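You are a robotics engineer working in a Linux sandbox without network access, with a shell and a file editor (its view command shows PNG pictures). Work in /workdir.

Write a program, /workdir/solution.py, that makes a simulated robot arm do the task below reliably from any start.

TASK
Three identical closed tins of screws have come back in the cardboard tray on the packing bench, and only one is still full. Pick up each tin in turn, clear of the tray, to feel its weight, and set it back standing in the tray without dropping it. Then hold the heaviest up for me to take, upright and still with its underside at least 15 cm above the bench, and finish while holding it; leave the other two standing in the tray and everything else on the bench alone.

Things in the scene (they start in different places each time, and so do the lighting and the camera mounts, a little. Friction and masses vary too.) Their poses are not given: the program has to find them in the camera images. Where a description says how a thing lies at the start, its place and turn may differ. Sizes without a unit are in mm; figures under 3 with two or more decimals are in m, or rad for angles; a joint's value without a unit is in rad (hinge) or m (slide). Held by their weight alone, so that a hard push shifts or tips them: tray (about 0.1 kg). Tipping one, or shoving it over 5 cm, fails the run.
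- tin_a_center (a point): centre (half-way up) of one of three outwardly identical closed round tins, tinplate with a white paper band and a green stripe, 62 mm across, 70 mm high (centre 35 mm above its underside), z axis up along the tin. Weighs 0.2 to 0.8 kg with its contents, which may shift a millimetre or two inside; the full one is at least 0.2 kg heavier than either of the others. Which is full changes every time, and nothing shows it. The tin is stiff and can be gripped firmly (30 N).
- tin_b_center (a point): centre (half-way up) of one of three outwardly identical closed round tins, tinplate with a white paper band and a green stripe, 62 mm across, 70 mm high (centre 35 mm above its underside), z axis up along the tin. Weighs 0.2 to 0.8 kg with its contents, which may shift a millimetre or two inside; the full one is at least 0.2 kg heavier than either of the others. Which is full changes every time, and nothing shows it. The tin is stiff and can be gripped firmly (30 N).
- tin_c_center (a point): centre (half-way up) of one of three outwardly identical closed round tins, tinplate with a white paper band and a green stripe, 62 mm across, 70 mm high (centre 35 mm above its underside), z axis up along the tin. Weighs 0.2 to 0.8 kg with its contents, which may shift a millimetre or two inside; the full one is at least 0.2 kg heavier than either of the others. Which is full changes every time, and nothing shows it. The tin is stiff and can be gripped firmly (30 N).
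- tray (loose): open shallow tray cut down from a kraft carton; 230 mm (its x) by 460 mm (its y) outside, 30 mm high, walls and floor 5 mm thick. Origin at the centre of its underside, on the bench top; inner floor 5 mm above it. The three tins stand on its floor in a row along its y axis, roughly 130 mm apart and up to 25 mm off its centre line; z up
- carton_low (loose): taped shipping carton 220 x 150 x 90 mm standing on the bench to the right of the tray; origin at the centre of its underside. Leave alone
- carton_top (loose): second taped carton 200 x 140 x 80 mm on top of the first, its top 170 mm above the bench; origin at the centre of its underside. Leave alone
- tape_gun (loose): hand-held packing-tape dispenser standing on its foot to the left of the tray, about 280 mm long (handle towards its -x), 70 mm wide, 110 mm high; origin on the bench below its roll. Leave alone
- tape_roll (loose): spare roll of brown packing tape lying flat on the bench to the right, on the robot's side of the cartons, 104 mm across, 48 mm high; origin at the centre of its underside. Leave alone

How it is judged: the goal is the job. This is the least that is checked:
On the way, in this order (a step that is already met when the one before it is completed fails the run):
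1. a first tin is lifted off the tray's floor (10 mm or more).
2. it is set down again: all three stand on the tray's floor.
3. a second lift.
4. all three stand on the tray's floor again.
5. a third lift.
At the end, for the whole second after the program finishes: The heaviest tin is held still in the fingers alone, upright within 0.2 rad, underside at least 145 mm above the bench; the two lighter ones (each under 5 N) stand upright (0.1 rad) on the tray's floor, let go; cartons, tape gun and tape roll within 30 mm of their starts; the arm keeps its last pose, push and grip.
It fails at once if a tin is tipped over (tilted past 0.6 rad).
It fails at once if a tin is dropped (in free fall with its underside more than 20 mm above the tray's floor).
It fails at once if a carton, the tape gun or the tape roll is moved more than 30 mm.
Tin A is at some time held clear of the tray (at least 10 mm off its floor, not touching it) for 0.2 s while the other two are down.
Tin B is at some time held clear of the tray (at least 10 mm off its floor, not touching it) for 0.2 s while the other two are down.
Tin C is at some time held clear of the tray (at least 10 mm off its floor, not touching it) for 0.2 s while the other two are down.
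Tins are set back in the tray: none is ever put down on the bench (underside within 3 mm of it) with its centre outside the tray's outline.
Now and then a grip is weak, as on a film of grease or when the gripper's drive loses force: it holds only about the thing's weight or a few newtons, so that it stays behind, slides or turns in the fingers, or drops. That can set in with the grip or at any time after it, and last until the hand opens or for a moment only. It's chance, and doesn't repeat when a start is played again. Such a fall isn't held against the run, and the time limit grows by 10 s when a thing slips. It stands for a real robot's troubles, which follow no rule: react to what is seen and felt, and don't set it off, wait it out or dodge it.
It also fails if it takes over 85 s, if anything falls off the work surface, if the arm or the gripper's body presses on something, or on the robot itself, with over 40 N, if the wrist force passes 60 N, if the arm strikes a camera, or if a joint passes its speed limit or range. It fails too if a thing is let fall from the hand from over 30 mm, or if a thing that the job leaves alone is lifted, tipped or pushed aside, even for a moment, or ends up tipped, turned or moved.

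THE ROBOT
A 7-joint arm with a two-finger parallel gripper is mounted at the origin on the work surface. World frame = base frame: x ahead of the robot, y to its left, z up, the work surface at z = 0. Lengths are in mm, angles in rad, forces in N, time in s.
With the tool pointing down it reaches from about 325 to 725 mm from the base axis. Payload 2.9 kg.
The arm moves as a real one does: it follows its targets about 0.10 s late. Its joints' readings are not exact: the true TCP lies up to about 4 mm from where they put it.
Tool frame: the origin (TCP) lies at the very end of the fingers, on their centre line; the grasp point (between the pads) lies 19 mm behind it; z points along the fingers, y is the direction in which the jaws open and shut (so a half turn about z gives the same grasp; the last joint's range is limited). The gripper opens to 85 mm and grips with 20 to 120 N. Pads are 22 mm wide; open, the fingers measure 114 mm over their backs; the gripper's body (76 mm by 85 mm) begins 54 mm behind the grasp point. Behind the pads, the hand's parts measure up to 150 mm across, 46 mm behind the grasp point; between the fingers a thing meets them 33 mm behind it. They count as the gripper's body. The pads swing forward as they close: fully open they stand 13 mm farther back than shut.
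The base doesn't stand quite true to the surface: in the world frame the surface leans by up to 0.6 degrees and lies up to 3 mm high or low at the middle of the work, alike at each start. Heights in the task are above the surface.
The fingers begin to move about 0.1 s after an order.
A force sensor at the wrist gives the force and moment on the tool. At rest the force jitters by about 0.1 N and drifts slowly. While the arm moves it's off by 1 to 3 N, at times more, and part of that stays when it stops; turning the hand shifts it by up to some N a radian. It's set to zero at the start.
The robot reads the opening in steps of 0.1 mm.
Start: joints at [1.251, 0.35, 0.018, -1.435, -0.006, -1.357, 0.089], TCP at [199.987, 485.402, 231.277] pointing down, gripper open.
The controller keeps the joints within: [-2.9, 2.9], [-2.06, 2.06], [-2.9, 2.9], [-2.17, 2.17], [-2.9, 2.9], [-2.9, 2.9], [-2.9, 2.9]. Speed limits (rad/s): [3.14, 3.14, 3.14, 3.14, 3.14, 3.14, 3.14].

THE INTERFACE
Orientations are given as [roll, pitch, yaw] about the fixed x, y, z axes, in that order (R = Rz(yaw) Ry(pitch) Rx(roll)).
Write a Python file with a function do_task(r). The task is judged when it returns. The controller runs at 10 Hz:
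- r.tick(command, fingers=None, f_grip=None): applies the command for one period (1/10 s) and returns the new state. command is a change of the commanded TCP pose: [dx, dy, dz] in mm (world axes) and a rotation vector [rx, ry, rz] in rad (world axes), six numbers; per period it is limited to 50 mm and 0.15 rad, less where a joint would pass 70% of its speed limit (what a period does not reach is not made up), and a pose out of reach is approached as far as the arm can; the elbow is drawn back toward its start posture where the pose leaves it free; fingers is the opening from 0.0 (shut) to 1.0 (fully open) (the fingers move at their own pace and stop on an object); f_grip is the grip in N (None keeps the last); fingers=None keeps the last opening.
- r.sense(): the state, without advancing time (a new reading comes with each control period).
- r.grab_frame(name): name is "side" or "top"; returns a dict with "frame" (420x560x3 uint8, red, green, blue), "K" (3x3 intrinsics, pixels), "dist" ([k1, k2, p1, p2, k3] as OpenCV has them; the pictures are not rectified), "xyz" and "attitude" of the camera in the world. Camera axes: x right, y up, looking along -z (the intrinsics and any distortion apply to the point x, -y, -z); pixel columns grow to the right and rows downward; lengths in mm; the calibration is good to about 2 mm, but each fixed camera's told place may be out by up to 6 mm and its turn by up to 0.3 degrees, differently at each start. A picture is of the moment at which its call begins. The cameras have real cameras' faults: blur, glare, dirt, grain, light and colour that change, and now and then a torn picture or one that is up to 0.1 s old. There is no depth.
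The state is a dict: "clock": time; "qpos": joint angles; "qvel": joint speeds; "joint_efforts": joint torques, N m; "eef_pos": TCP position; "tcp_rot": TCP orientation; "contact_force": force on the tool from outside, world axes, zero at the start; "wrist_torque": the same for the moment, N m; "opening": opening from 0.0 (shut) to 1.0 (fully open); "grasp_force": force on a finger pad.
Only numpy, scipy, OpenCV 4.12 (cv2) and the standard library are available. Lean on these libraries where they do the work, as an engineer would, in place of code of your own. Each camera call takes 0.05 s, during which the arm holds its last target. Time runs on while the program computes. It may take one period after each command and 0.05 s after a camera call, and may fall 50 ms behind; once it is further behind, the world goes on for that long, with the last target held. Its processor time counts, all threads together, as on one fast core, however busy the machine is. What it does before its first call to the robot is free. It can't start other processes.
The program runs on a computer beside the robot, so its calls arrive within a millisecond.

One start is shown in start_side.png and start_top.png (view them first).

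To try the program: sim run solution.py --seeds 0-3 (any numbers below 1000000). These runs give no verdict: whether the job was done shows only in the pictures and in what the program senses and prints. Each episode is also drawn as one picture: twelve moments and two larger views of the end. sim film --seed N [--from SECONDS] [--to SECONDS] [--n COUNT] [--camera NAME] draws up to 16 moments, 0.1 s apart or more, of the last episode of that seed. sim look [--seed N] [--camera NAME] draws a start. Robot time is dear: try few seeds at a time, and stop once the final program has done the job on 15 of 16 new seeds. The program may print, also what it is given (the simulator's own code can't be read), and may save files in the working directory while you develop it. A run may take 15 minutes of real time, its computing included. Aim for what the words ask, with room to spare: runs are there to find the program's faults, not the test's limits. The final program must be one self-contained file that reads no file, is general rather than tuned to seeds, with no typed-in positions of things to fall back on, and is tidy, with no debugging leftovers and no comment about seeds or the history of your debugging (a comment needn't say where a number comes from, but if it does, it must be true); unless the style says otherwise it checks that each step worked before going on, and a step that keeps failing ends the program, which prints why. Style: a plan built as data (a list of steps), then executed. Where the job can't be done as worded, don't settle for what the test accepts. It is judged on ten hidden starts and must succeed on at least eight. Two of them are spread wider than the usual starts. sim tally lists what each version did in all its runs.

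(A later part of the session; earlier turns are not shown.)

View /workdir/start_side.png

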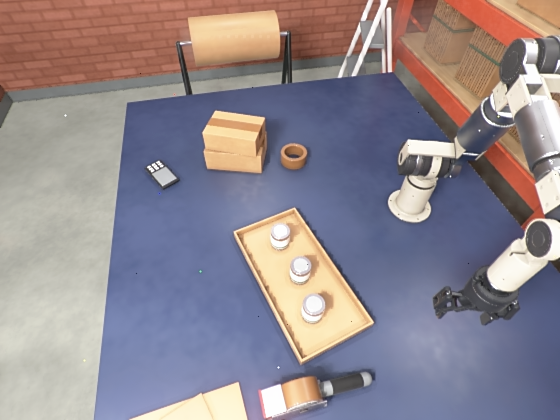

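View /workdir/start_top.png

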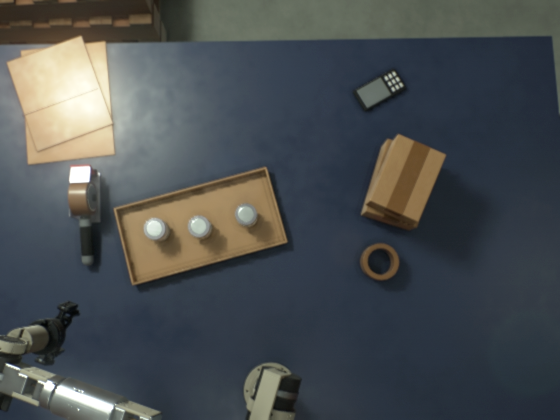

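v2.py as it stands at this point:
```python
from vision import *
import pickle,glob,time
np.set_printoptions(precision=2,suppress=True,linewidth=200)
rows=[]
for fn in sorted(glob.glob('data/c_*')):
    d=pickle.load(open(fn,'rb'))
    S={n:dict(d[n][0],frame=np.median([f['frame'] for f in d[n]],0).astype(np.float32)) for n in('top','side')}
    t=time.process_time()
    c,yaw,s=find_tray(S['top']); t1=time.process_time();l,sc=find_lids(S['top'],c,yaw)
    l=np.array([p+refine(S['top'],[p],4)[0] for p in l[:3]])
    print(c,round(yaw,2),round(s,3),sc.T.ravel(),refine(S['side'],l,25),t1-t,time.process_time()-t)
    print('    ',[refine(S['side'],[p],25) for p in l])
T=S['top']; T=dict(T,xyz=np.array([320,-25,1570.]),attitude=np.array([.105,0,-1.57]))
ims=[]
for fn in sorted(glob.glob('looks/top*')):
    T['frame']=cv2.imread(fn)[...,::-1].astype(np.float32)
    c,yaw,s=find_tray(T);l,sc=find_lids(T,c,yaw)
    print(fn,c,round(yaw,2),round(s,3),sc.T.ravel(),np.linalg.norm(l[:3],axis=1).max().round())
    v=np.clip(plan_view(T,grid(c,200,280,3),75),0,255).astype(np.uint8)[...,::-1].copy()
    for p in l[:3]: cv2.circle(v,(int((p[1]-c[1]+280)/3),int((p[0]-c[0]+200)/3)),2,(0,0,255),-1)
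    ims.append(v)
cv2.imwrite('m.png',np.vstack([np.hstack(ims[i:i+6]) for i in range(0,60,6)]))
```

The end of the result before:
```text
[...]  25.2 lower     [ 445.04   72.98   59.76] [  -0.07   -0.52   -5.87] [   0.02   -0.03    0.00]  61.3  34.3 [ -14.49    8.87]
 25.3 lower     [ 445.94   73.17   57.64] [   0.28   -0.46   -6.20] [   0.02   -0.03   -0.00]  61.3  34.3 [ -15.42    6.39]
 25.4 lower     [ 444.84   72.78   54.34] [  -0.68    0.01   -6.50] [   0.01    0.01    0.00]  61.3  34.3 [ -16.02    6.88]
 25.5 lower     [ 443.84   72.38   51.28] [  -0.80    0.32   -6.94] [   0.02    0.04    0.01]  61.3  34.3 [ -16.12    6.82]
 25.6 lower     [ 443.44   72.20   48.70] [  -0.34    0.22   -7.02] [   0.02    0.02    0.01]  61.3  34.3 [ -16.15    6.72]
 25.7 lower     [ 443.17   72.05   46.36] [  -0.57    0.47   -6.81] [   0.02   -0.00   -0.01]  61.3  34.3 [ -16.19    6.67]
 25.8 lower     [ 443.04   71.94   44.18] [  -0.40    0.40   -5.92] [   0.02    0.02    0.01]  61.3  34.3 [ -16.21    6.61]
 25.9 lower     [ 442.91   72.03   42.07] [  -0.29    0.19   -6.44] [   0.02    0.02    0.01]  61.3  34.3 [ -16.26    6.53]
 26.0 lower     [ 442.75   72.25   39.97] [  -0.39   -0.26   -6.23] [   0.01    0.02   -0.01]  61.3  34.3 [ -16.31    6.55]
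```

```bash
cd /workdir; cat > solution.py <<'E'
"""Weigh three tins in a tray by hand, then hold the heaviest one up.

The job is a list of steps (PLAN, at the end of the file). Each step checks its own
result. After a failed step the hand sets down what it holds, the tins are looked for
afresh and the step is tried again. Units: mm, rad, N, s.
"""
from collections import namedtuple

import cv2
import numpy as np
from scipy.optimize import linear_sum_assignment
from scipy.spatial.transform import Rotation

# The things on the bench.
TIN_COUNT = 3
TIN_RADIUS = 31.0
LID_PANEL_RADIUS = 22.0           # the lighter disc in the middle of a lid
TRAY_WIDTH, TRAY_LENGTH, TRAY_HEIGHT = 230.0, 460.0, 30.0
FLOOR_Z = 5.0
LID_Z = FLOOR_Z + 70.0
MIN_WEIGHT = 1.2                  # an empty tin weighs 2 N or more
MIN_LEAD = 1.0                    # the full tin is 2 N or more heavier than the others

# Vision.
BENCH_CENTRE, BENCH_HALF_SIZE = (550.0, 0.0), (420.0, 720.0)    # the area searched
MIN_TRAY_SCORE = 0.06
MIN_TIN_SCORE = 0.7
MIN_MATCH_SCORE = 0.4
MAX_DISAGREEMENT = 24.0           # between the two cameras

# The hand.
PERIOD = 0.1
FULL_OPENING = 85.0
GRIP_FORCE = 30.0
WIDTH_TOLERANCE = 4.0
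SENSOR_TO_TIPS = 200.0

# Heights of the TCP.
TRAVEL_Z = 230.0                  # over the cartons and the tape gun
HOVER_Z = LID_Z + 30.0
ENTRY_Z = LID_Z - 13.0            # the open fingertips are level with the lid
GRASP_Z = LID_Z - 42.0
WEIGH_Z = GRASP_Z + 30.0
SHOW_Z = GRASP_Z + 190.0          # the underside is above 150 even if the tin has slid
SHOW_REACH = 660.0
MAX_SLIDE = 8.0

# Peak speeds.
FAST, MEDIUM, SLOW, CREEP = 450.0, 200.0, 70.0, 18.0
TURN_SPEED = 1.2

MAX_ATTEMPTS = 4


class StepFailed(Exception):
    """A step's check did not pass."""


def require(condition, complaint):
    if not condition:
        raise StepFailed(complaint)


def unit(angle):
    return np.array([np.cos(angle), np.sin(angle)])


def bearing(point):
    return np.arctan2(point[1], point[0])


# ---------------------------------------------------------------------------- vision

def photograph(robot, camera):
    """The median of three pictures, which removes a torn one and some grain."""
    shots = [robot.grab_frame(camera) for _ in range(3)]
    frame = np.median([shot["frame"] for shot in shots], axis=0)
    return dict(shots[0], frame=frame.astype(np.float32))


def grid(half_x, half_y, step):
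    """A raster of xy offsets about zero, with rows along x and columns along y."""
    nx, ny = int(half_x / step), int(half_y / step)
    return np.dstack(np.mgrid[-nx:nx + 1, -ny:ny + 1]) * float(step)


def plan_view(shot, xy, z):
    """The picture resampled at the points xy of the level plane at height z."""
    axes = Rotation.from_euler("xyz", shot["attitude"]).as_matrix() * [1, -1, -1]
    points = np.dstack([xy, np.full(xy.shape[:2], z)]).reshape(-1, 3)
    pixels, _ = cv2.projectPoints((points - shot["xyz"]) @ axes, np.zeros(3), np.zeros(3),
                                  shot["K"], shot["dist"])
    return cv2.remap(shot["frame"], pixels.reshape(xy.shape).astype(np.float32), None,
                     cv2.INTER_CUBIC, borderMode=cv2.BORDER_REPLICATE)


def peak(score, xy):
    return xy.reshape(-1, 2)[score.argmax()], float(score.max())


def warmth(view):
    """Red against blue: high on cardboard, low on tinplate and on the bench."""
    return (view[..., 0] - view[..., 2]) / (view[..., 0] + view[..., 2] + 20)


def contrast(image, plus, minus):
    """Around each pixel, the mean under one mask less the mean under another."""
    kernel = plus / plus.sum() - minus / minus.sum()
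    return cv2.filter2D(image, -1, kernel, borderType=cv2.BORDER_REPLICATE)


def within_tray(offsets, yaw, margin):
    return ((np.abs(offsets @ unit(yaw)) < TRAY_WIDTH / 2 + margin)
            & (np.abs(offsets @ unit(yaw + np.pi / 2)) < TRAY_LENGTH / 2 + margin))


def circular_edges(view, step, offsets, weights):
    """Around each pixel, how well the edges under the weights run in circles about it."""
    gx = cv2.Sobel(view, cv2.CV_32F, 0, 1) / (8 * step)
    gy = cv2.Sobel(view, cv2.CV_32F, 1, 0) / (8 * step)
    xx, yy, xy = (gx * gx).sum(axis=2), (gy * gy).sum(axis=2), (gx * gy).sum(axis=2)
    strength = xx + yy + 30           # the constant keeps grain from counting as an edge
    twice = 2 * np.arctan2(offsets[..., 1], offsets[..., 0])
    return (cv2.filter2D((xx - yy) / strength, -1, weights * np.cos(twice))
            + cv2.filter2D(2 * xy / strength, -1, weights * np.sin(twice)))


def tin_score(shot, centre, offsets, step):
    """How much the picture looks like a tin standing at each point of centre + offsets.

    It counts the lid's rim and panel, the near half of the base, and grey on cardboard.
    """
    near = grid(55, 55, step)
    radius = np.linalg.norm(near, axis=2)

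    def ring(size):
        weights = np.exp(-0.5 * ((radius - size) / 1.5) ** 2)
        return weights / weights.sum()

    lid = plan_view(shot, centre + offsets, LID_Z)
    base = plan_view(shot, centre + offsets, FLOOR_Z)
    facing = near @ (shot["xyz"][:2] - centre) > 0
    grey = contrast(warmth(lid), (radius > 40) & (radius < 55), radius < 28)
    return (circular_edges(lid, step, near, ring(TIN_RADIUS) + 0.7 * ring(LID_PANEL_RADIUS))
            + circular_edges(base, step, near, ring(TIN_RADIUS) * facing)
            + 2 * np.minimum(grey, 0.2))


def find_tray(shot):
    """Centre and yaw of the tray-sized rectangle of cardboard."""
    step = 8
    xy = BENCH_CENTRE + grid(*BENCH_HALF_SIZE, step)
    cardboard = np.clip(warmth(plan_view(shot, xy, TRAY_HEIGHT)), -0.1, 0.1)
    offsets = grid(296, 296, step)
    fits = []
    for yaw in np.radians(np.arange(-90, 90, 4)):
        inside = within_tray(offsets, yaw, 0)
        border = within_tray(offsets, yaw, 25) & ~inside
        fits.append((yaw, *peak(contrast(cardboard, inside, border), xy)))
    yaw, centre, score = max(fits, key=lambda fit: fit[2])
    require(score > MIN_TRAY_SCORE, "the tray is not to be seen")
    return centre, yaw


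def find_tins(shot):
    """The places of the tins standing in the tray, and the tray's yaw."""
    step = 1.5
    centre, yaw = find_tray(shot)
    extent = (np.abs(unit(yaw)) * TRAY_WIDTH + np.abs(unit(yaw))[::-1] * TRAY_LENGTH) / 2
    offsets = grid(*(extent + 20), step)
    score = tin_score(shot, centre, offsets, step)
    score[~within_tray(offsets, yaw, -20)] = 0
    tins = []
    while len(tins) < TIN_COUNT:
        offset, best = peak(score, offsets)
        require(best > MIN_TIN_SCORE, f"only {len(tins)} tins are seen standing in the tray")
        tins.append(centre + offset)
        score[np.linalg.norm(offsets - offset, axis=2) < 1.8 * TIN_RADIUS] = 0
    return np.array(tins), yaw


def disagreement(shot, tins):
    """The common shift at which another camera sees the tins; zero if it sees them badly."""
    step = 1.5
    offsets = grid(MAX_DISAGREEMENT + 55, MAX_DISAGREEMENT + 55, step)
    score = np.mean([tin_score(shot, tin, offsets, step) for tin in tins], axis=0)
    score[np.linalg.norm(offsets, axis=2) > MAX_DISAGREEMENT] = 0
    shift, best = peak(score, offsets)
    return shift if best > MIN_MATCH_SCORE else np.zeros(2)


def locate_tins(top, side):
    """As find_tins, but midway between the two cameras, whose errors are independent."""
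    try:
        (tins, yaw), other = find_tins(top), side
    except StepFailed:
        (tins, yaw), other = find_tins(side), top
    return tins + disagreement(other, tins) / 2, yaw


# ------------------------------------------------------------------------------- arm

class Arm:
    """Moves and senses with the tool pointing down. A pose is (x, y, z, yaw)."""

    def __init__(self, robot):
        self.robot = robot
        self.state = robot.sense()
        self.target = self.pose()
        self.tare = 0.0

    def pose(self):
        return np.append(self.state["eef_pos"], self.state["tcp_rot"][2])

    def width(self):
        return self.state["opening"] * FULL_OPENING

    def load(self):
        """The weight that hangs on the hand; negative when the hand presses down."""
        return self.tare - self.state["contact_force"][2]

    def hold(self, ticks=1, **fingers):
        for _ in range(ticks):
            self.state = self.robot.tick([0.0] * 6, **fingers)

    def mean_load(self, ticks, watch=None):
        loads = []
        for _ in range(ticks):
            self.hold()
            loads.append(self.load())
            if watch:
                watch()
        return float(np.mean(loads))

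    def zero_load(self):
        self.tare -= self.mean_load(4)

    def step_to(self, pose):
        change = pose - self.target
        self.state = self.robot.tick([*change[:3], 0.0, 0.0, change[3]])
        self.target = np.array(pose)

    def settle(self):
        """Wait for the arm to catch up, and reckon further moves from where it is."""
        self.hold(3)
        pose = self.pose()
        pose[3] += 2 * np.pi * np.round((self.target[3] - pose[3]) / (2 * np.pi))
        self.target = pose

    def move(self, goal, speed, watch=None):
        """Go smoothly to a pose, on an arc about the base, calling watch on the way."""
        start, end = (np.array([np.hypot(*pose[:2]), bearing(pose), *pose[2:]])
                      for pose in (self.target, goal))
        radial, swing, rise, turn = end - start
        length = np.linalg.norm([radial, swing * max(start[0], end[0]), rise])
        duration = np.pi / 2 * max(length / speed, abs(turn) / TURN_SPEED)
        ticks = max(3, int(np.ceil(duration / PERIOD)))
        for phase in np.linspace(0, np.pi, ticks + 1)[1:]:
            reach, angle, z, yaw = start + (end - start) * (1 - np.cos(phase)) / 2
            self.step_to(np.array([*reach * unit(angle), z, yaw]))
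            if watch:
                watch()

    def move_to_height(self, z, speed, watch=None):
        self.move([*self.target[:2], z, self.target[3]], speed, watch)

    def lower_until(self, z, speed, touching):
        """Descend steadily to z. On a touch, ease off and return the state it was felt in."""
        while self.target[2] > z:
            self.step_to(self.target - [0, 0, min(speed * PERIOD, self.target[2] - z), 0])
            if touching():
                felt = self.state
                self.step_to(np.array([*self.target[:2], self.pose()[2], self.target[3]]))
                return felt
        return None

    def close_fingers(self):
        """Close slowly over the last stretch, so that a tin is eased to the middle."""
        for width in np.arange(FULL_OPENING - 3, 2 * TIN_RADIUS - 5, -3):
            self.hold(fingers=width / FULL_OPENING, f_grip=GRIP_FORCE)
        self.hold(3, fingers=0.0)

    def open_fingers(self):
        for _ in range(15):
            if self.width() > FULL_OPENING - 2:
                break
            self.hold(fingers=1.0)
        require(self.width() > FULL_OPENING - 2, "the fingers do not open")

    def has_tin(self):
        return abs(self.width() - 2 * TIN_RADIUS) < WIDTH_TOLERANCE


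def side_touched(state, rest, axis):
    """+1 or -1: the side, along a level axis, of the fingertip that presses on something."""
    force = state["contact_force"] - rest["contact_force"]
    moment = 1000 * (state["wrist_torque"] - rest["wrist_torque"])
    moment -= np.cross([0, 0, -SENSOR_TO_TIPS], force)
    return np.sign(np.array([-moment[1], moment[0]]) @ axis)


# ------------------------------------------------------------------------------- job

class Job:
    """What is known about the tins, and the steps that the plan is made of."""

    def __init__(self, robot):
        self.robot = robot
        self.arm = Arm(robot)
        self.lookout = self.arm.pose()      # the start pose hides the tray from neither camera
        self.tins = None
        self.tray_yaw = None
        self.aim_correction = np.zeros(2)
        self.weights = np.zeros(TIN_COUNT)
        self.heaviest = None

    # Steps of the plan.

    def look(self):
        """Find all the tins standing in the tray. They keep their numbers between looks."""
        arm = self.arm
        if np.linalg.norm((arm.target - self.lookout)[:3]) > 20:
            arm.move_to_height(TRAVEL_Z, FAST)
            arm.move(self.lookout, FAST)
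            arm.settle()
        tins, self.tray_yaw = locate_tins(photograph(self.robot, "top"),
                                          photograph(self.robot, "side"))
        if self.tins is None:
            order = np.argsort(-tins @ unit(self.tray_yaw + np.pi / 2))[::-1]
        else:
            _, order = linear_sum_assignment(((self.tins[:, None] - tins) ** 2).sum(axis=2))
        self.tins = tins[order]

    def weigh(self, index):
        """Lift a tin clear of the tray, feel its weight and set it back."""
        self.grasp(index)
        weight = self.lift_clear()
        slide = self.set_down() - GRASP_Z
        # A tin that slid meets the floor early, and may have rested on it while weighed.
        require(slide < MAX_SLIDE, f"the tin slid {slide:.0f} mm in the fingers")
        self.weights[index] = weight
        print(f"tin {index + 1} weighs {weight:.1f} N")

    def choose(self):
        """Settle which tin is the full one, weighing again if it is too close to call."""
        if np.ptp(np.sort(self.weights)[-2:]) < MIN_LEAD:
            for index in np.argsort(self.weights)[-2:]:
                self.weigh(index)
        require(np.ptp(np.sort(self.weights)[-2:]) >= MIN_LEAD, "no tin is clearly the heaviest")
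        self.heaviest = int(self.weights.argmax())

    def present(self):
        """Hold the heaviest tin up, above its place so that a fall misses the others."""
        arm = self.arm
        weight = self.weights[self.heaviest]

        def watch():
            self.check_grip()
            require(arm.load() > weight / 3, "the tin is slipping from the fingers")

        self.grasp(self.heaviest)
        require(abs(self.lift_clear() - weight) < MIN_LEAD, "the hand does not bear the full tin")
        place = arm.target[:2] * min(1.0, SHOW_REACH / np.hypot(*arm.target[:2]))
        arm.move([*place, SHOW_Z, arm.target[3]], MEDIUM, watch)
        arm.mean_load(4, watch)
        require(abs(arm.mean_load(6, watch) - weight) < MIN_LEAD, "the tin does not hang still")
        require(arm.pose()[2] > SHOW_Z - 8, "the arm does not reach the height")
        print(f"holding up tin {self.heaviest + 1}")

    def recover(self):
        """Get back to an empty hand and a fresh view of the tins."""
        if self.arm.has_tin():
            self.set_down()
        else:
            self.release()
        self.look()

    # Their parts.

    def grasp(self, index):
        """Come down around a tin, with the jaws across the row, and grip it."""
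        arm = self.arm
        place = self.tins[index] + self.aim_correction
        yaw = bearing(place) + (self.tray_yaw - bearing(place)) % np.pi - np.pi / 2
        if np.cos(yaw - arm.target[3]) < 0 and abs(yaw - bearing(place)) > 0.7:
            yaw += np.pi * np.sign(arm.target[3] - yaw)
        if arm.target[2] > HOVER_Z + 20:
            arm.move([*place, TRAVEL_Z, yaw], FAST)
            arm.settle()
        arm.move([*place, HOVER_Z, yaw], MEDIUM)
        arm.settle()
        arm.move([*place, ENTRY_Z + 8, yaw], SLOW)
        arm.settle()
        require(np.linalg.norm(arm.target[:2] - place) < 5, "the tin is out of reach")

        rest = arm.state
        arm.tare = rest["contact_force"][2]
        for z, speed in ((ENTRY_Z - 10, CREEP), (GRASP_Z, 2 * CREEP)):
            felt = arm.lower_until(z, speed, lambda: arm.load() < -4)
            if felt:
                jaws = unit(yaw - np.pi / 2)
                self.aim_correction += 7 * side_touched(felt, rest, jaws) * jaws
                raise StepFailed("a finger came down on the tin")
        arm.settle()
        arm.zero_load()
        arm.close_fingers()
        self.check_grip()

    def check_grip(self):
        require(self.arm.has_tin(), "there is no tin between the fingers")
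        require(self.arm.state["grasp_force"] > GRIP_FORCE / 2, "the grip is weak")

    def lift_clear(self):
        """Raise the gripped tin a little and return its weight."""
        arm = self.arm
        arm.move_to_height(WEIGH_Z, SLOW, self.check_grip)
        arm.settle()
        first, second = (arm.mean_load(4, self.check_grip) for _ in range(2))
        require(min(first, second) > MIN_WEIGHT, "the tin did not stay in the hand")
        require(abs(first - second) < 0.6, "the weight is unsteady")
        return (first + second) / 2

    def set_down(self):
        """Lower the tin until the tray bears it and let go. Returns the TCP's height then."""
        arm = self.arm
        if arm.target[2] > GRASP_Z + 60:
            place = self.tins[self.heaviest] + self.aim_correction
            arm.move([*place, GRASP_Z + 50, arm.target[3]], MEDIUM)
        while arm.has_tin():
            felt = arm.lower_until(GRASP_Z - 5, CREEP, lambda: arm.load() < 0 or not arm.has_tin())
            if arm.mean_load(3) < MIN_WEIGHT:
                break
            require(felt, "the tin does not meet the tray's floor")
        height, kept = arm.pose()[2], arm.has_tin()
        self.release()
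        require(kept, "the tin fell from the fingers")
        return height

    def release(self):
        arm = self.arm
        arm.open_fingers()
        if arm.target[2] < HOVER_Z - 10:
            arm.move_to_height(HOVER_Z, MEDIUM)
        arm.settle()


Step = namedtuple("Step", "name action arguments", defaults=[()])

PLAN = [
    Step("find the tins", Job.look),
    *(Step(f"weigh tin {index + 1}", Job.weigh, (index,)) for index in range(TIN_COUNT)),
    Step("choose the heaviest", Job.choose),
    Step("see that all the tins stand in the tray", Job.look),
    Step("hold the heaviest up", Job.present),
]


def execute(job, step):
    """Carry out one step, recovering between attempts. Returns whether it worked."""
    for attempt in range(MAX_ATTEMPTS):
        try:
            if attempt:
                job.recover()
            step.action(job, *step.arguments)
            return True
        except StepFailed as failure:
            print(f"{step.name}, attempt {attempt + 1}: {failure}")
    return False


def do_task(r):
    job = Job(r)
    for step in PLAN:
        if not execute(job, step):
            print(f"giving up: could not {step.name}")
            return
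E
python3 - <<'E'
import re
s=open('/workdir/solution.py').read()
old=s[s.index("        yaw = bearing(place) + (self.tray_yaw"):s.index("        if arm.target[2] > HOVER_Z + 20")]
s=s.replace(old,"        yaw = self.tray_yaw + np.pi / 2\n")
s=s.replace("np.argsort(-tins @ unit(self.tray_yaw + np.pi / 2))[::-1]","np.argsort(tins @ unit(self.tray_yaw + np.pi / 2))")
open('/workdir/solution.py','w').write(s)
E
cat > v4.py <<'E'
import solution as S_
from solution import *
import pickle,glob,time
np.set_printoptions(precision=2,suppress=True,linewidth=200)
pk=S_.peak; rec=[]
def peak(s,x):
    o=pk(s,x);rec.append(o[1]);return o
S_.peak=peak; S_.TIN_COUNT=4; S_.MIN_TIN_SCORE=-1
for fn in sorted(glob.glob('data/c_*')):
    d=pickle.load(open(fn,'rb'))
    S={n:dict(d[n][0],frame=np.median([f['frame'] for f in d[n]],0).astype(np.float32)) for n in('top','side')}
    for n,o in(('top','side'),('side','top')):
        rec.clear();t=time.process_time();l,y=find_tins(S[n]);q=disagreement(S[o],l[:3])
        print(n,round(max(rec[:45]),2),np.array(rec[45:]),l[:3].ravel(),q,round(time.process_time()-t,2))
T=dict(S['top'],xyz=np.array([320,-25,1570.]),attitude=np.array([.105,0,-1.57]))
A=[]
for fn in sorted(glob.glob('looks/top*')):
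    T['frame']=cv2.imread(fn)[...,::-1].astype(np.float32)
    rec.clear();l,y=find_tins(T);A.append([max(rec[:45])]+rec[45:])
A=np.array(A);print(np.sort(A[:,0])[:4],np.sort(A[:,3])[:8],np.sort(A[:,4])[-8:])
E
python3 v4.py
cat > mkdev.sh <<'E'
# solution + logging wrapper, for development only
cat solution.py > dev.py
cat >> dev.py <<'F'

_do=do_task
def do_task(r):
    import pickle,sys,time,os
    log=[]
    class W:
        sense=r.sense
        grab_frame=r.grab_frame
        def tick(s,*a,**k):
            o=r.tick(*a,**k);f=sys._getframe(1)
            while f and not isinstance(f.f_locals.get('self'),Job): f=f.f_back
            log.append(dict(o,tag=f.f_code.co_name if f else ''));return o
    W.sense=staticmethod(r.sense);W.grab_frame=staticmethod(r.grab_frame)
    try:_do(W())
    finally:
        fr={n:r.grab_frame(n) for n in('side','top')}
        n=f'logs/{time.time_ns()%10**13//10**6}'
        pickle.dump(log,open(n+'.pkl','wb'));pickle.dump(fr,open(n+'.fr','wb'));print(n,log[-1]['eef_pos'].round(),np.abs([l['qpos'] for l in log]).max(0).round(2))
F
E
mkdir -p logs
```

```text
top 0.17 [1.66 1.62 1.59 0.24 1.44] [588.5 -22.  641.  233.  602.  107. ] [3.  4.5] 1.51
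side 0.15 [1.52 1.5  1.41 0.41 1.6 ] [642.5 237.5 593.  -16.  606.5 111.5] [-3.  -4.5] 1.32
top 0.17 [1.88 1.85 1.7  0.41 1.51] [ 487.  -121.   514.     5.   491.5  143. ] [4.5 7.5] 1.21
side 0.12 [1.54 1.53 1.52 0.75 1.83] [ 496.   150.   517.    12.   491.5 -114. ] [-4.5 -6. ] 1.19
top 0.16 [1.89 1.74 1.65 0.38 1.41] [420.  -57.5 442.5  71.5 489.  178. ] [0. 3.] 1.31
side 0.14 [1.64 1.41 1.29 0.57 1.74] [421.5 -54.5 442.5  74.5 487.5 179.5] [ 0. -3.] 1.32
top 0.16 [1.75 1.74 1.69 0.42 0.9 ] [448.5 196.  468.   74.5 403.5 332.5] [ 3.  -7.5] 1.32
side 0.13 [0.94 0.93 0.83 0.57 1.7 ] [405.5 324.5 470.   66.5 452.  189.5] [-3.   7.5] 1.32
top 0.17 [1.81 1.81 1.77 0.31 1.48] [ 662.5    3.5  617.5 -122.5  673.   138.5] [4.5 3. ] 1.33
side 0.1 [1.6  1.5  1.46 0.84 1.79] [ 676.   140.   667.     6.5  623.5 -119.5] [-4.5 -3. ] 1.31
top 0.17 [1.79 1.74 1.39 0.57 0.82] [592.5 -68.5 610.5  71.  645.  197. ] [3. 3.] 1.09
side 0.12 [1.05 0.77 0.71 0.36 1.6 ] [597.  -66.5 612.   73.  646.5 199. ] [-3.  -1.5] 1.06
[0.13 0.13 0.14 0.15] [0.83 0.84 1.15 1.31 1.33 1.34 1.36 1.37] [0.49 0.49 0.5  0.51 0.52 0.56 0.6  0.74]
```

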